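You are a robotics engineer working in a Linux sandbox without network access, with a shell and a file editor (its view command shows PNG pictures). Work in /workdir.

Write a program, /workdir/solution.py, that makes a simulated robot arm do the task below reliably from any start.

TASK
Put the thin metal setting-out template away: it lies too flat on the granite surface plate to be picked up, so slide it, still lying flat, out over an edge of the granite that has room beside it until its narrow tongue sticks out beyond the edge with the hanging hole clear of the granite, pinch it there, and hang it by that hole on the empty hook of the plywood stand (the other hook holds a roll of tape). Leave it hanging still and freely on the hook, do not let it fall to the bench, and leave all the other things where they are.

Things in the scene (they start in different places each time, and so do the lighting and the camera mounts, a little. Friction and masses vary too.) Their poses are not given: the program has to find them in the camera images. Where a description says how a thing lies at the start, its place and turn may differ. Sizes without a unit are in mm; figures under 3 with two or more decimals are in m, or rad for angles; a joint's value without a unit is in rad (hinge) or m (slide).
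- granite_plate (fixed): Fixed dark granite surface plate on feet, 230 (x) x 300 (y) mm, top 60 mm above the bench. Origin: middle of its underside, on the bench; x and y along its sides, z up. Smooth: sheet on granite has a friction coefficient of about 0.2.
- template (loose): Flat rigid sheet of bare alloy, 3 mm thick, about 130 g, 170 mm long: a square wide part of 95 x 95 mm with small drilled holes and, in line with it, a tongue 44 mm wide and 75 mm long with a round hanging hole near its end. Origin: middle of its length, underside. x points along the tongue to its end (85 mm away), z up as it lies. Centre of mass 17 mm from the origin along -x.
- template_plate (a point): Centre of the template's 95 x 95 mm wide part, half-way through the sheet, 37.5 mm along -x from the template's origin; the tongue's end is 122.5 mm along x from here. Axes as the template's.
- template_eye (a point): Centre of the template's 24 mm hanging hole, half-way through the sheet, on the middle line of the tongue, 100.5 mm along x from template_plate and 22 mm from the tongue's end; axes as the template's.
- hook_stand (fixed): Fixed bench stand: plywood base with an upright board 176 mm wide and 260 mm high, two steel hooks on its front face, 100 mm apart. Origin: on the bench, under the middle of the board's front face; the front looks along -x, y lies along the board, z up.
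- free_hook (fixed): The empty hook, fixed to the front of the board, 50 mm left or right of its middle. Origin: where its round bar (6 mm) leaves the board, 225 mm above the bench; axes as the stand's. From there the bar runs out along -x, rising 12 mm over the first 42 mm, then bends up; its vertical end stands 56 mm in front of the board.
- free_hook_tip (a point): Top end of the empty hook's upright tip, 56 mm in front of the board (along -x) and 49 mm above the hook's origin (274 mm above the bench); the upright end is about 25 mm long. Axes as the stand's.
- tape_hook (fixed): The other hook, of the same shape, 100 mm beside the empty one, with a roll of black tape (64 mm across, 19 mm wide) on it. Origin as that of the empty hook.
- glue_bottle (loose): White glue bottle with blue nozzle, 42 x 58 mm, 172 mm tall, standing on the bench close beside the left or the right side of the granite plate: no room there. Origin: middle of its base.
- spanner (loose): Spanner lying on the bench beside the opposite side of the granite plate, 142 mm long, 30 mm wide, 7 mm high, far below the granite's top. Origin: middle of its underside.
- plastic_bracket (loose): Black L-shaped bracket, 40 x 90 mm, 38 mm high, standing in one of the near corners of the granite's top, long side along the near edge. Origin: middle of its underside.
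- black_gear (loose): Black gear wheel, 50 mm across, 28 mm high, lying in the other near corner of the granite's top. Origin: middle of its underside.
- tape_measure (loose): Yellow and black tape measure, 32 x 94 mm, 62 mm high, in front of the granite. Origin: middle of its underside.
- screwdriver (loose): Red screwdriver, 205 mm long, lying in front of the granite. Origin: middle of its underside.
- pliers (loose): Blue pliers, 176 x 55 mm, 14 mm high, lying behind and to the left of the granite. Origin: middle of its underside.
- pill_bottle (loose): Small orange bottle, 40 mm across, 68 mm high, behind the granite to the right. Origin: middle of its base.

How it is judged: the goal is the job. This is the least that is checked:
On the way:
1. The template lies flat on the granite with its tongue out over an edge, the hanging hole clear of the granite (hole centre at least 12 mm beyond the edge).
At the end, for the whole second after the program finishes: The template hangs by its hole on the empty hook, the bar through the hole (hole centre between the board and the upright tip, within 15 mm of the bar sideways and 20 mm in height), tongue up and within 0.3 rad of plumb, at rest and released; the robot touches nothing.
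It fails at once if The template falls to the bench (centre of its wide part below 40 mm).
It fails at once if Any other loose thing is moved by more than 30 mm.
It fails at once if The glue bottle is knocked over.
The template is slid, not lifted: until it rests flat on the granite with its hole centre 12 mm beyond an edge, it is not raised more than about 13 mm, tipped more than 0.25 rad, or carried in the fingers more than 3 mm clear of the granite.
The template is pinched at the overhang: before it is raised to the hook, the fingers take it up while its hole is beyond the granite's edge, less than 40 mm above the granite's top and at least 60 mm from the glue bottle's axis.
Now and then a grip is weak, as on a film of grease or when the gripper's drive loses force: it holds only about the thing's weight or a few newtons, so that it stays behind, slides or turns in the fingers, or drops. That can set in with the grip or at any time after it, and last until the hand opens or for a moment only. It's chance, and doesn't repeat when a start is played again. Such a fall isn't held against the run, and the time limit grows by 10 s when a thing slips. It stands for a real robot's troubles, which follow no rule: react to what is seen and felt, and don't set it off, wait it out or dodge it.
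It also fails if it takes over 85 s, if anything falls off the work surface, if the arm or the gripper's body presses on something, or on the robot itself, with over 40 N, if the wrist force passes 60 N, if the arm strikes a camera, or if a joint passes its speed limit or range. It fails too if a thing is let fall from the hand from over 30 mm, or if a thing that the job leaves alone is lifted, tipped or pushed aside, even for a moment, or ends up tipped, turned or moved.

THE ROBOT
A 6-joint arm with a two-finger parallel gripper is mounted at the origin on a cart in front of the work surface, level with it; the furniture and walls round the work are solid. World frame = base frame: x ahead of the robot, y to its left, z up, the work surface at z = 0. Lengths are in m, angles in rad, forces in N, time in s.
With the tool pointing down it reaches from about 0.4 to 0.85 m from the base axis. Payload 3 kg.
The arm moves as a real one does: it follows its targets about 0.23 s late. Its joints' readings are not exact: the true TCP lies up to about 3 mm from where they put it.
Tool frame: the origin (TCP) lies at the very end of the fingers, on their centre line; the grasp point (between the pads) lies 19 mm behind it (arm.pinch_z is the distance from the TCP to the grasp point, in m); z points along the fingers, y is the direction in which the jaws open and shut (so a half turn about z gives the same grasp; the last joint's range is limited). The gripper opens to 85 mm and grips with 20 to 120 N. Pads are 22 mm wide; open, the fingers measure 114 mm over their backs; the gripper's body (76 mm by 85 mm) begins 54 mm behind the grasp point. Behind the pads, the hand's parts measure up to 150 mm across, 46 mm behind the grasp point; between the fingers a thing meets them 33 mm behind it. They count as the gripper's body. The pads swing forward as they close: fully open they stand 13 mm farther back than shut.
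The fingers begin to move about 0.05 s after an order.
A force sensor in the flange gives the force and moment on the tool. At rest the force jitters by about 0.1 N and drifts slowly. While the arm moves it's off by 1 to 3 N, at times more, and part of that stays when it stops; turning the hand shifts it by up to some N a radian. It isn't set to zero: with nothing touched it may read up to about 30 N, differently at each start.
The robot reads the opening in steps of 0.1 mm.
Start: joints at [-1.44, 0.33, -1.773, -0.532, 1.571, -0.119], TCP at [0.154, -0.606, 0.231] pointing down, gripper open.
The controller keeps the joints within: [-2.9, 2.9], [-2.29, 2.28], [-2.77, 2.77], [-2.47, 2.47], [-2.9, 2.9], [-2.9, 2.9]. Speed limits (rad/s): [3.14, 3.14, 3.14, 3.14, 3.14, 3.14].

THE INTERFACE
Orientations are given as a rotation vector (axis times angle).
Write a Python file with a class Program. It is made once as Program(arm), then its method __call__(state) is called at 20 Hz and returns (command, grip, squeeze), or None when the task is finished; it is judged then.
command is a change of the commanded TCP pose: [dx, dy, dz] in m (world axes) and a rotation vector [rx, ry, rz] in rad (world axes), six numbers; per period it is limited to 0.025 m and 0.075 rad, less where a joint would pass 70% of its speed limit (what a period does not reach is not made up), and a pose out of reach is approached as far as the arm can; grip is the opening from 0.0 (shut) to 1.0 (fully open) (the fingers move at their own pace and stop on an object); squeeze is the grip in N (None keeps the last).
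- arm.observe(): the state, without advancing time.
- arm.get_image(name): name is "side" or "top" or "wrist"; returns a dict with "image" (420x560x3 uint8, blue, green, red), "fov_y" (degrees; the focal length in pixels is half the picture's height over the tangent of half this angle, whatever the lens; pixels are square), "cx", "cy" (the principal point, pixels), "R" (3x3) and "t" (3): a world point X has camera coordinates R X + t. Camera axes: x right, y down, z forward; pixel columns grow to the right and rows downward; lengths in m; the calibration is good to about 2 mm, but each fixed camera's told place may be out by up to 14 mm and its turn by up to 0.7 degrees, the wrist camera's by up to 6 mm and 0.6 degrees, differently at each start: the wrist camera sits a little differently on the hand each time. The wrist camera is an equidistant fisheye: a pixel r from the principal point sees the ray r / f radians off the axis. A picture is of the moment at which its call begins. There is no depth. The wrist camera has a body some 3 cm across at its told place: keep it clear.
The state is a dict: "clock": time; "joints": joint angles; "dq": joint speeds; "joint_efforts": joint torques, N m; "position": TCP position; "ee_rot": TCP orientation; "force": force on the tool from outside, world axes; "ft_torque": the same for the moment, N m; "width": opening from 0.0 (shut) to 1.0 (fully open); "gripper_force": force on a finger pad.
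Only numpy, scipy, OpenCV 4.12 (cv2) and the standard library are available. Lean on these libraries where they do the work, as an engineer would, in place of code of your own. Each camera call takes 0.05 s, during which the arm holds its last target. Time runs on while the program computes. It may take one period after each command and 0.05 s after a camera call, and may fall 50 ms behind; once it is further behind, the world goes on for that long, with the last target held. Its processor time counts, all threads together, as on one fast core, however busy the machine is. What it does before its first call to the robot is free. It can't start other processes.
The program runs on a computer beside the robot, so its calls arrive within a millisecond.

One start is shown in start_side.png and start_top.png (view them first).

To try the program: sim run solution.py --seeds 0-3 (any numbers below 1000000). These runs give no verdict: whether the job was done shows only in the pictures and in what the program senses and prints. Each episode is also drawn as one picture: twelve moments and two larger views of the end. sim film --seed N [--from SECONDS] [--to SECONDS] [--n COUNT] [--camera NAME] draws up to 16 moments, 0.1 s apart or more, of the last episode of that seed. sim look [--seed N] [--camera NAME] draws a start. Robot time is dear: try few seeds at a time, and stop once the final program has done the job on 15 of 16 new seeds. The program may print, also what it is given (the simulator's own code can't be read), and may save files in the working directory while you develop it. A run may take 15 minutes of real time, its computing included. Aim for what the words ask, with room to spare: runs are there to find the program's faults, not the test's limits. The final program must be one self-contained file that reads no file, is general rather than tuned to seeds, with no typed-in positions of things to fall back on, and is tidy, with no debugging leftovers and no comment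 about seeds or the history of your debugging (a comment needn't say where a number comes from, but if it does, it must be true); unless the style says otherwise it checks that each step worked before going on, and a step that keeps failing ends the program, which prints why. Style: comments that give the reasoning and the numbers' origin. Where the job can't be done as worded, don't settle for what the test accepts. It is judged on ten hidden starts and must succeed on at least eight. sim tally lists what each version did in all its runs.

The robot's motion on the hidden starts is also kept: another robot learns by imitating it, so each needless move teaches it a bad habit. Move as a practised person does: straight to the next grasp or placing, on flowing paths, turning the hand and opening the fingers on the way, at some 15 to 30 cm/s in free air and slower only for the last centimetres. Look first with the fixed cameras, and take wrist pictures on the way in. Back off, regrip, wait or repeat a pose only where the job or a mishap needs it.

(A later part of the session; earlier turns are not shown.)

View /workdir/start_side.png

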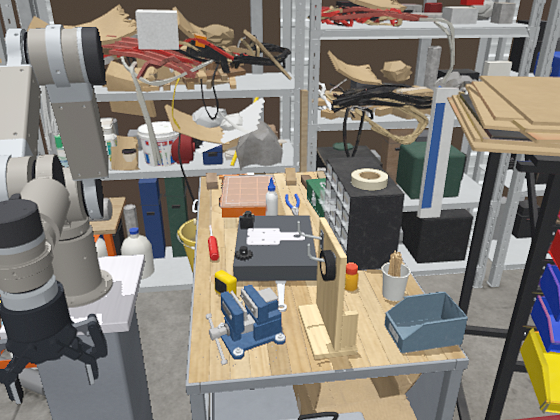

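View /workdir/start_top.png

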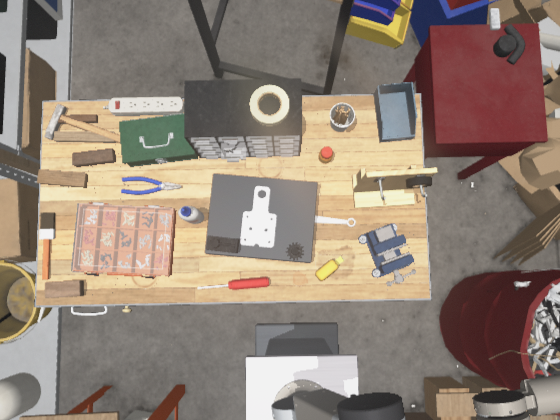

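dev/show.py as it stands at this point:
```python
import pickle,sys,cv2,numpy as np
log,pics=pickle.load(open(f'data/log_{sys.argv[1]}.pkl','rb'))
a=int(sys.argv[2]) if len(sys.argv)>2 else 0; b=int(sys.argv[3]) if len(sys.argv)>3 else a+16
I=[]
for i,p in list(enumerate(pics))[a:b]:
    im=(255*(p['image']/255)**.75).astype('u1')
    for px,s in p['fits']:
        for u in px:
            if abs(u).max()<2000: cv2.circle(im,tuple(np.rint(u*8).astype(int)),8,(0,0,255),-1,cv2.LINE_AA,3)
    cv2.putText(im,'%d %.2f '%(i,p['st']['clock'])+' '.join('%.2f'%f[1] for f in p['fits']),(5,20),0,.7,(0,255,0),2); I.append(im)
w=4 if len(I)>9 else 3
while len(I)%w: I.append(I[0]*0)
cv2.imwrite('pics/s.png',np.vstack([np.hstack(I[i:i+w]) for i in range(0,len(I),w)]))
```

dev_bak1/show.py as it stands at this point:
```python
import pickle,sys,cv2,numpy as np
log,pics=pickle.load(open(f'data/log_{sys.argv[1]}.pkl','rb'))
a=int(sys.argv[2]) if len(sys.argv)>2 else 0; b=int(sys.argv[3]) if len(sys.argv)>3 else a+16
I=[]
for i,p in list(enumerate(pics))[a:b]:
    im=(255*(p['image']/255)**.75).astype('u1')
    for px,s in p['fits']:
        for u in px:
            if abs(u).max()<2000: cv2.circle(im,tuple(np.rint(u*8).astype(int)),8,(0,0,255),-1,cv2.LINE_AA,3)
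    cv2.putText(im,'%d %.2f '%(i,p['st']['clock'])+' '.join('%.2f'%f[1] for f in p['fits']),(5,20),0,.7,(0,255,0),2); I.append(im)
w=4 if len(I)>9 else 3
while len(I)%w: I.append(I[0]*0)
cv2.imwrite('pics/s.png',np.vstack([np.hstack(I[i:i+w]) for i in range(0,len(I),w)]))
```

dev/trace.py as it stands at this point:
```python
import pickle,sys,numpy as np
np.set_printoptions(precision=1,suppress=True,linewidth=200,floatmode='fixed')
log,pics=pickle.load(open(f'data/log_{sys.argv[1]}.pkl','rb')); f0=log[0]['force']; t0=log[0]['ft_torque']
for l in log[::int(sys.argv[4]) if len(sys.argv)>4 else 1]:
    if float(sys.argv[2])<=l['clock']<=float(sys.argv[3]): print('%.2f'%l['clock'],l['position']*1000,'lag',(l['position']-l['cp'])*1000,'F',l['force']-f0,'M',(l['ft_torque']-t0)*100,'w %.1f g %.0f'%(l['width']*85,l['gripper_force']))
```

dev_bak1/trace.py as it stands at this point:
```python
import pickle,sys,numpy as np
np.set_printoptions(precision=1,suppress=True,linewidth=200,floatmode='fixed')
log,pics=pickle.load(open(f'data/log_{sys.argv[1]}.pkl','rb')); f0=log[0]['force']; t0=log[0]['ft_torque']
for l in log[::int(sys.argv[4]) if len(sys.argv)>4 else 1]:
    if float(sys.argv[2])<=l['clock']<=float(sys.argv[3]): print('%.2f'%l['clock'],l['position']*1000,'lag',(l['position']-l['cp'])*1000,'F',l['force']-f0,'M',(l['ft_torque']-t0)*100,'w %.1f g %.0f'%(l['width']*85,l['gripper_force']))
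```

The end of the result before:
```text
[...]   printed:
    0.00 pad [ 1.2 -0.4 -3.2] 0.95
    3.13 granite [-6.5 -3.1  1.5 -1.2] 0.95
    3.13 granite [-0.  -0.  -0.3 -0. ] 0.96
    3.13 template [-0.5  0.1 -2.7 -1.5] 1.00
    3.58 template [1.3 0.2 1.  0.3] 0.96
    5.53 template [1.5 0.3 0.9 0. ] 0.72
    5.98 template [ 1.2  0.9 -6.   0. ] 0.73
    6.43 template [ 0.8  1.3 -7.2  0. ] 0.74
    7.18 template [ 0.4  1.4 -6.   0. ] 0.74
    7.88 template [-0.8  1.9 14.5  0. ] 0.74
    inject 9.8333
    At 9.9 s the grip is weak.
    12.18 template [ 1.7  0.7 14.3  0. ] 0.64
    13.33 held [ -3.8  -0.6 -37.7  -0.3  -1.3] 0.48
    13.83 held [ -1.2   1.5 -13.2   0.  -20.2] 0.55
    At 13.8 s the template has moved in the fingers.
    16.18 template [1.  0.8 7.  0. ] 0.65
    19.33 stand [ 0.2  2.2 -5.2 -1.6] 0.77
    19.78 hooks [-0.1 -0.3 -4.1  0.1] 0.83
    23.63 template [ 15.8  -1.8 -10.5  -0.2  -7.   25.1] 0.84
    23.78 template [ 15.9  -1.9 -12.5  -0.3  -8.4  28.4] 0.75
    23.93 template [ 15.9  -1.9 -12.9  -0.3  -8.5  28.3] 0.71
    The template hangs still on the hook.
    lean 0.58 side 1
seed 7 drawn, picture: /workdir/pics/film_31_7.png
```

```bash
cd /workdir && python3 dev/show.py 7 10 26; python3 dev/trace.py 7 9.6 16.8 2 | cut -c1-140; python3 dev/trace.py 1 5.2 11.2 2 | cut -c1-140
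```

View /workdir/pics/s.png

```text
9.68 [575.2 223.1 118.1] lag [ 13.5  60.0 -25.9] F [-3.7  1.6 -1.1] M [56.6  6.4 15.0] w 42.0 g 51
9.83 [570.5 194.7 135.1] lag [ 15.5  65.1 -22.2] F [-3.9 -0.1 -1.4] M [44.8  5.1 13.2] w 42.0 g 51
9.93 [566.4 175.3 143.6] lag [  8.7  36.4 -11.2] F [-2.8 -0.1 -0.9] M [36.0  4.8 11.4] w 43.9 g 0
10.03 [561.8 152.9 152.3] lag [ 0.8 -1.3  5.7] F [-4.1 -2.2 -0.8] M [21.2  0.3 12.9] w 43.0 g 23
10.13 [559.7 147.0 154.0] lag [ -3.4 -18.3  16.4] F [-3.9  1.2 -3.5] M [55.4  2.0  9.3] w 43.0 g 23
10.23 [560.4 148.9 152.1] lag [ -5.4 -31.3  26.6] F [-2.5 -0.1 -0.1] M [31.3 -4.7 15.1] w 43.0 g 23
10.33 [560.2 157.1 142.5] lag [ -8.3 -37.9  29.1] F [-3.9 -1.2 -2.0] M [40.8  0.3 13.0] w 43.0 g 23
10.43 [563.2 169.4 132.9] lag [ -8.1 -40.3  31.6] F [-3.0 -0.4 -0.6] M [44.8 -1.1 11.8] w 43.0 g 23
10.53 [565.9 183.1 121.9] lag [ -8.0 -40.2  31.6] F [-3.7 -1.0 -0.3] M [47.4  1.9 13.2] w 43.0 g 23
10.63 [568.6 197.4 110.4] lag [ -6.9 -34.6  27.2] F [-4.7 -0.9  0.3] M [49.6  3.8 15.0] w 43.0 g 23
10.73 [571.0 210.7  99.4] lag [ -5.2 -24.9  19.2] F [-3.9 -0.2 -1.3] M [51.6  2.4 15.2] w 43.0 g 23
10.83 [572.9 221.6  90.7] lag [ -3.3 -14.1  10.5] F [-3.2  0.3 -0.3] M [55.7  4.1 13.4] w 43.0 g 23
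10.93 [574.4 228.8  85.4] lag [-1.7 -6.9  5.6] F [-3.1  0.5 -1.4] M [57.6  7.5 15.4] w 43.0 g 23
11.03 [575.3 232.4  82.7] lag [-0.9 -3.2  5.0] F [-3.1 -0.4 -1.1] M [54.3  5.9 14.2] w 43.0 g 23
11.13 [575.8 234.1  81.2] lag [-0.4 -1.6  7.3] F [-3.5 -0.6 -1.1] M [52.8  6.5 13.1] w 43.0 g 23
11.23 [576.1 234.8  79.3] lag [-0.1 -0.8 10.4] F [-3.9 -0.5 -0.9] M [51.1  7.4 14.0] w 43.0 g 23
11.33 [576.5 235.3  76.6] lag [ 0.3 -0.3 12.7] F [-2.9 -1.7 -0.6] M [50.5  5.5 16.0] w 43.0 g 23
11.43 [577.3 235.8  73.2] lag [ 1.1  0.1 13.9] F [-3.7 -1.3 -0.7] M [48.0  7.2 13.3] w 43.0 g 23
11.53 [578.1 236.2  69.4] lag [ 1.9  0.6 12.9] F [-3.7 -0.8 -0.9] M [52.3  7.3 13.6] w 43.0 g 23
11.63 [578.9 236.6  65.6] lag [ 2.7  1.0 10.4] F [-2.3 -0.1  0.4] M [55.0 -0.4 19.5] w 43.0 g 23
11.73 [578.1 236.1  61.5] lag [2.0 0.5 6.3] F [-3.3 -0.8  0.6] M [23.2  0.8 16.8] w 43.0 g 23
11.83 [577.5 235.8  58.7] lag [1.3 0.2 3.5] F [-3.2 -0.3 -0.3] M [21.9  0.2 16.4] w 43.0 g 23
11.93 [577.0 235.6  57.3] lag [ 0.9 -0.0  2.1] F [-3.2 -0.2  0.6] M [21.5  0.1 17.2] w 43.0 g 23
12.03 [576.7 235.5  56.5] lag [ 0.5 -0.2  1.3] F [-3.1 -0.5 -0.1] M [34.6  8.1 14.3] w 56.0 g 0
12.13 [576.6 235.4  56.2] lag [ 0.4 -0.2  1.0] F [-2.9 -0.6  0.4] M [32.2  7.1 13.5] w 62.0 g 0
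12.28 [576.4 235.3  56.0] lag [-0.1 -0.7  3.3] F [-2.3 -0.8 -0.0] M [34.0  6.6 12.7] w 62.0 g 0
12.38 [576.5 235.4  55.5] lag [-0.3 -0.9  4.5] F [-3.6 -0.6  0.6] M [32.2  9.1 15.1] w 62.0 g 0
12.48 [576.6 235.4  54.2] lag [-0.3 -1.0  4.0] F [-3.8 -0.6  0.2] M [32.6  7.2 15.1] w 62.0 g 0
12.58 [576.6 235.9  52.5] lag [-0.3 -0.5  2.3] F [-3.8 -0.1 -0.1] M [36.3 10.2 13.6] w 62.0 g 0
12.68 [576.7 236.2  51.5] lag [-0.2 -0.2  1.3] F [-2.6  0.6  0.5] M [36.2  7.8 13.2] w 56.2 g 0
12.78 [576.9 236.3  51.2] lag [-0.1 -0.1 -0.6] F [-3.1  0.4  4.1] M [-6.8 15.4  9.2] w 42.0 g 53
12.93 [577.2 236.3  51.3] lag [  0.2  -0.1 -14.4] F [-3.7 -0.2  3.4] M [-2.2 21.3  5.8] w 42.0 g 50
13.03 [577.1 236.3  51.4] lag [  0.2  -0.1 -31.3] F [-3.0  0.4  0.7] M [22.1  6.0 17.2] w 42.0 g 50
13.18 [574.2 234.9  61.6] lag [ -1.6   4.1 -46.5] F [-3.3 -0.3 -1.3] M [51.9  6.7 13.9] w 42.0 g 51
13.28 [573.7 234.7  75.1] lag [  0.5  16.9 -45.9] F [-1.7  0.2 -3.0] M [87.8  2.1 16.5] w 41.8 g 52
13.43 [573.4 231.6 101.0] lag [  6.6  45.4 -34.2] F [-3.3 -1.1 -0.9] M [49.1  9.1 11.6] w 41.8 g 51
13.53 [573.6 222.8 115.8] lag [ 11.2  59.0 -28.2] F [-2.9  0.3 -1.7] M [59.0  3.3 14.9] w 41.8 g 51
13.68 [568.9 194.5 132.7] lag [ 13.2  64.2 -24.6] F [-4.1 -1.0 -1.5] M [44.1  6.0 10.8] w 41.8 g 51
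13.78 [564.8 175.2 141.3] lag [ 13.6  67.3 -24.8] F [-3.4  0.5 -1.6] M [54.4  1.8 14.9] w 41.8 g 51
13.93 [557.6 140.2 154.9] lag [-0.8 -3.3  4.8] F [-2.8 -1.9 -2.1] M [24.4 -4.8 15.9] w 41.8 g 51
14.03 [555.0 129.4 159.0] lag [ -5.7 -25.8  17.5] F [-2.6 -2.3 -0.5] M [19.4 -3.9 14.0] w 41.8 g 51
14.13 [554.8 133.2 155.4] lag [ -9.0 -37.4  25.6] F [-4.1 -2.1 -0.9] M [30.7  1.0 12.9] w 41.8 g 51
14.23 [557.1 144.3 146.9] lag [ -9.8 -41.8  28.8] F [-3.5 -1.0 -0.3] M [39.6 -2.6 13.3] w 41.8 g 51
14.33 [560.1 158.3 137.1] lag [ -9.8 -43.3  30.7] F [-3.6 -0.7 -1.4] M [44.9 -1.5 13.1] w 41.8 g 51
14.43 [563.2 173.1 126.3] lag [ -9.9 -43.9  31.5] F [-3.6 -0.9 -1.2] M [44.7 -1.0 14.4] w 41.8 g 51
14.53 [566.3 188.3 115.1] lag [ -9.1 -40.4  29.0] F [-3.5 -0.9 -1.4] M [47.1  0.9 13.2] w 41.8 g 51
14.63 [569.3 203.2 103.8] lag [ -7.4 -31.9  22.7] F [-4.1 -0.1 -2.3] M [51.3  4.5 13.6] w 41.8 g 51
14.73 [571.7 216.1  94.1] lag [ -5.2 -20.3  13.9] F [-4.2 -0.2 -1.3] M [54.1  8.1 15.3] w 41.8 g 51
14.83 [573.8 225.8  87.3] lag [ -3.1 -10.6   7.1] F [-3.4  0.2 -1.9] M [54.2  6.1 15.1] w 41.8 g 51
14.93 [575.3 231.3  83.7] lag [-1.6 -5.1  4.7] F [-3.4 -0.0 -0.7] M [54.4  5.5 14.8] w 41.8 g 51
15.03 [576.2 234.0  81.9] lag [-0.8 -2.4  5.8] F [-3.9 -0.6 -0.8] M [51.3 10.0 13.8] w 41.8 g 51
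15.13 [576.6 235.2  80.3] lag [-0.3 -1.2  8.9] F [-3.2 -0.8 -0.9] M [50.2  8.6 14.7] w 41.8 g 51
15.23 [576.9 235.7  78.0] lag [-0.1 -0.7 11.5] F [-3.9 -0.7 -1.1] M [51.9 11.0 13.5] w 41.8 g 51
15.33 [577.5 236.2  74.9] lag [ 0.5 -0.2 13.4] F [-3.6 -1.1 -0.6] M [51.2 10.0 14.2] w 41.8 g 51
15.43 [578.3 236.7  71.2] lag [ 1.3  0.3 13.5] F [-4.0  0.2 -1.1] M [52.9 10.8 12.7] w 41.8 g 51
15.53 [579.1 237.1  67.3] lag [ 2.2  0.7 11.7] F [-4.6 -0.6  0.0] M [35.1  8.2  9.6] w 41.8 g 51
15.63 [579.8 237.2  63.9] lag [2.8 0.8 8.7] F [-3.3 -0.5  1.8] M [ 0.3 -4.7 17.2] w 41.8 g 51
15.73 [578.8 236.8  60.2] lag [1.9 0.4 5.0] F [-3.1 -0.8  1.3] M [-6.4 -8.1 22.4] w 41.8 g 50
15.83 [578.1 236.4  58.0] lag [1.2 0.0 2.8] F [-3.2  0.4  1.5] M [-1.7 -8.1 23.0] w 41.8 g 50
15.93 [577.7 236.3  56.9] lag [ 0.8 -0.1  1.7] F [-3.4  0.3  1.3] M [34.0 -0.9 16.3] w 42.8 g 16
16.03 [577.3 236.1  56.3] lag [ 0.4 -0.3  1.1] F [-3.3 -0.2  0.6] M [34.7 10.3 13.7] w 55.9 g 0
16.13 [577.3 236.0  56.1] lag [ 0.3 -0.4  0.9] F [-3.5 -0.5  0.1] M [33.7  8.7 13.2] w 62.0 g 0
16.28 [577.2 236.0  56.0] lag [-0.0 -0.8  3.3] F [-3.2 -0.2  0.1] M [33.9  8.6 12.8] w 62.0 g 0
16.38 [577.3 236.0  55.6] lag [-0.1 -1.0  4.5] F [-3.1 -0.2  0.8] M [32.6  9.9 14.4] w 62.0 g 0
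16.48 [577.4 236.1  54.3] lag [-0.1 -1.1  4.0] F [-3.1 -0.2  0.7] M [33.4  8.5 13.1] w 62.0 g 0
16.58 [577.5 236.2  52.7] lag [ 0.0 -1.0  2.5] F [-4.3 -0.4  0.5] M [34.1 10.6 14.3] w 62.0 g 0
16.68 [577.4 236.8  51.6] lag [-0.1 -0.4  1.4] F [-3.0 -0.4 -0.1] M [34.8  8.3 12.3] w 56.2 g 0
16.78 [577.4 237.1  51.1] lag [-0.1 -0.1 -0.6] F [-3.1 -0.7  3.6] M [-12.1  14.3  10.8] w 42.0 g 53
5.28 [504.5 118.9  58.2] lag [-4.8 -0.1  2.4] F [0.7 5.0 0.1] M [-1.9  8.0 -7.0] w 52.0 g 0
5.38 [506.8 118.8  58.0] lag [-5.6  1.5  2.3] F [-1.0  4.5  8.9] M [-30.7  37.0 -12.0] w 52.0 g 4
5.48 [510.1 118.5  58.9] lag [-7.3  4.6  3.1] F [-3.9  5.4 23.3] M [-82.1  91.2 -18.0] w 46.3 g 17
5.58 [513.1 117.4  58.9] lag [-10.9   8.1   3.0] F [-2.7  6.4 23.5] M [-51.2  68.9  -9.2] w 46.3 g 17
5.68 [517.2 115.1  59.0] lag [-13.6   8.5   3.0] F [-1.7  7.1 23.1] M [-42.9  59.7  -3.6] w 46.3 g 17
5.78 [522.7 111.5  59.0] lag [-16.2  11.9   2.9] F [-1.1  6.2 22.2] M [-44.2  60.0  -3.4] w 46.3 g 17
5.93 [531.4 105.3  59.1] lag [-15.2  14.7   2.8] F [-1.4  6.1 22.7] M [-46.2  74.7  -3.4] w 46.3 g 17
6.03 [537.5 100.7  59.2] lag [-14.3  18.3   2.8] F [-0.6  5.3 23.6] M [-39.2  66.6   0.0] w 46.3 g 17
6.13 [543.9  94.1  59.2] lag [-12.3  20.5   2.8] F [-0.1  6.4 21.7] M [-23.5  70.1  -1.4] w 46.3 g 17
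6.23 [549.8  86.4  59.3] lag [-10.8  24.5   2.8] F [ 0.1  6.5 21.1] M [-18.6  65.8   1.0] w 46.2 g 16
6.38 [556.6  74.6  59.4] lag [-7.2 25.0  2.8] F [-0.2  5.5 20.5] M [-3.4 66.4 -1.6] w 46.2 g 15
6.48 [560.2  65.9  59.4] lag [-5.0 25.6  2.7] F [ 1.0  4.6 18.8] M [ 1.1 61.5 -0.9] w 46.2 g 15
6.58 [563.4  55.9  59.4] lag [-2.6 24.2  2.7] F [ 0.1  4.3 19.7] M [ 4.5 63.6 -1.6] w 46.2 g 15
6.68 [565.6  46.1  59.4] lag [ 2.5 22.3  0.7] F [-0.2  3.6 18.2] M [13.1 61.9 -2.0] w 46.2 g 15
6.78 [566.5  37.1  59.3] lag [ 1.7 25.8 -1.8] F [ 0.5  6.5 29.4] M [41.7 81.8 -2.5] w 46.2 g 20
6.93 [567.1  25.3  59.4] lag [ 3.1 22.1 -2.1] F [ 0.3  6.5 29.5] M [53.3 87.0 -3.6] w 46.2 g 20
7.03 [567.4  16.4  59.6] lag [ 5.0 21.3 -1.8] F [0.6 2.7 8.6] M [19.5 30.2 -3.9] w 46.2 g 8
7.13 [566.8   7.7  59.6] lag [ 6.7 20.6 -1.7] F [ 0.1  3.5 10.6] M [25.2 20.8 -2.4] w 46.1 g 6
7.23 [565.4  -0.6  59.5] lag [ 7.2 18.3 -1.8] F [ 1.0  2.9 12.8] M [39.3 20.2 -3.8] w 46.1 g 8
7.33 [563.5  -8.4  59.5] lag [ 6.5 13.8 -1.8] F [ 0.5  2.9 13.4] M [38.8 19.3 -3.9] w 46.1 g 8
7.43 [561.7 -15.3  59.5] lag [ 4.9  7.6 -1.8] F [ 0.6  3.2 12.8] M [39.1 17.6 -4.3] w 46.1 g 8
7.53 [560.3 -20.0  59.5] lag [ 3.5  2.9 -1.8] F [ 0.5  2.6 12.4] M [38.7 17.6 -3.6] w 46.1 g 8
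7.63 [559.4 -22.6  59.5] lag [-0.1  0.7 -6.2] F [ 1.5  2.6 12.7] M [39.7 15.5 -3.7] w 46.1 g 8
7.78 [559.0 -24.2  59.6] lag [ -0.5  -0.8 -13.4] F [0.8 0.5 3.3] M [ 4.6 -3.6  2.8] w 46.1 g 3
7.88 [559.7 -24.9  62.6] lag [  1.0   0.6 -18.8] F [ 0.3 -0.2 -0.5] M [-1.5 -5.1  1.0] w 46.0 g 0
7.98 [558.8 -24.5  67.8] lag [  2.0   6.0 -18.8] F [0.2 0.2 0.2] M [-0.4 -4.1  1.0] w 46.0 g 0
8.08 [557.2 -25.4  74.2] lag [  3.1  13.0 -13.5] F [-0.0  0.7  0.0] M [ 1.1 -5.4  2.7] w 46.0 g 0
8.18 [554.8 -28.6  78.7] lag [ 3.6 18.4 -8.9] F [-0.1  0.6 -0.5] M [-2.4 -4.6  1.6] w 46.0 g 0
8.28 [552.7 -34.3  81.5] lag [ 4.5 21.4 -6.1] F [-0.5  0.8  0.4] M [-10.6  -2.5   2.4] w 46.0 g 0
8.43 [548.6 -45.3  82.6] lag [ 7.6 19.5  6.1] F [ 0.7  0.0 -1.8] M [-24.6  -6.8   1.2] w 46.0 g 0
8.53 [545.8 -52.4  82.0] lag [ 5.8 14.8 11.2] F [-1.0 -0.2 -1.6] M [-32.6  -5.9   0.8] w 59.1 g 0
8.63 [543.2 -59.5  80.9] lag [ 3.6  8.2 17.5] F [-0.1 -0.7 -1.1] M [-41.9  -8.2   1.8] w 62.0 g 0
8.73 [540.9 -64.1  76.2] lag [ 1.5  3.9 19.7] F [ 0.8 -1.1 -2.2] M [-44.0  -7.7   3.5] w 62.0 g 0
8.83 [540.0 -66.5  69.8] lag [ 0.8  1.8 17.8] F [-0.0 -1.3 -1.3] M [-45.1  -7.3   0.3] w 62.0 g 0
8.93 [537.9 -66.8  61.9] lag [-1.2  1.6 11.7] F [-0.6 -0.8 -3.5] M [-45.8  -7.0   1.2] w 62.0 g 0
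9.03 [538.3 -67.6  56.7] lag [-0.8  0.8  6.5] F [ 0.2 -1.1 -2.3] M [-46.2  -9.5   1.2] w 62.0 g 0
9.13 [539.2 -68.4  53.9] lag [ 0.1 -0.0  3.7] F [-0.4 -1.1 -1.5] M [-47.1  -7.7   1.4] w 62.0 g 0
9.23 [539.8 -68.8  52.5] lag [ 0.7 -0.4  2.4] F [ 0.1 -0.4 -1.5] M [-47.0  -7.6   2.1] w 62.0 g 0
9.33 [540.1 -69.0  52.0] lag [ 1.0 -0.6  1.8] F [-0.3  0.0 -1.7] M [-44.8  -5.7   0.8] w 48.9 g 0
9.43 [540.4 -69.1  52.0] lag [ 1.4 -0.7 -7.5] F [-1.0 -0.3  1.3] M [-1.8 13.8  9.1] w 41.9 g 50
9.58 [540.5 -69.1  52.0] lag [  1.4  -0.7 -21.4] F [-1.1 -0.1  1.4] M [ 2.7 10.1  9.2] w 41.9 g 50
9.68 [539.3 -68.6  54.4] lag [  0.5   0.0 -46.3] F [ 0.6 -1.0 -4.2] M [-65.7  -8.9   1.4] w 41.9 g 51
9.83 [536.5 -67.2  68.3] lag [ -1.2   0.7 -13.4] F [-0.0 -1.2 -3.5] M [-50.3  -6.6   1.2] w 45.0 g 0
9.93 [537.0 -67.5  78.0] lag [-0.8  0.5 -3.7] F [ 0.2 -0.8 -2.0] M [-41.9  -7.4   1.0] w 58.1 g 0
10.03 [537.0 -67.5  80.3] lag [-0.7  0.5 -1.5] F [ 0.1 -0.9 -2.6] M [-44.3  -8.0   0.6] w 62.0 g 0
10.18 [537.4 -67.7  81.4] lag [-0.3  0.2  3.6] F [ 0.7 -0.7 -2.2] M [-46.2  -9.1   1.0] w 62.0 g 0
10.28 [537.5 -67.7  81.6] lag [-0.1 -0.1  9.7] F [ 0.5 -1.1 -3.0] M [-44.5  -8.6   3.6] w 62.0 g 0
10.38 [537.7 -67.8  81.7] lag [ 0.3 -0.5 17.7] F [-0.4 -0.6 -2.1] M [-43.0  -4.5   3.3] w 62.0 g 0
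10.48 [540.5 -69.2  79.7] lag [ 3.1 -2.1 22.9] F [ 0.4 -0.4 -0.9] M [-44.9  -7.5   0.5] w 62.0 g 0
10.58 [540.6 -69.2  72.8] lag [ 3.3 -2.3 20.6] F [ 0.4 -0.3 -2.1] M [-44.6  -7.1   2.0] w 62.0 g 0
10.68 [539.2 -68.6  64.5] lag [ 2.0 -1.7 14.3] F [-0.5 -1.4 -1.9] M [-46.7  -6.3   0.7] w 62.0 g 0
10.78 [538.3 -68.1  58.2] lag [ 1.1 -1.3  8.0] F [ 0.6  0.0 -1.9] M [-47.1  -7.3   3.6] w 62.0 g 0
10.88 [537.8 -67.9  54.2] lag [ 0.6 -1.0  4.0] F [ 0.8 -1.0 -2.1] M [-46.2  -8.1   1.6] w 62.0 g 0
10.98 [537.5 -67.7  52.3] lag [ 0.3 -0.9  2.1] F [-0.0 -0.7 -1.8] M [-46.3  -6.5   2.4] w 62.0 g 0
11.08 [537.4 -67.7  51.5] lag [ 0.2 -0.8  1.3] F [-0.0 -0.3 -1.6] M [-46.1  -9.3   1.9] w 56.2 g 0
11.18 [537.4 -67.7  51.1] lag [ 0.2 -0.8 -0.6] F [ 0.3 -0.6  1.3] M [-3.1 -2.9  5.2] w 42.0 g 53
```

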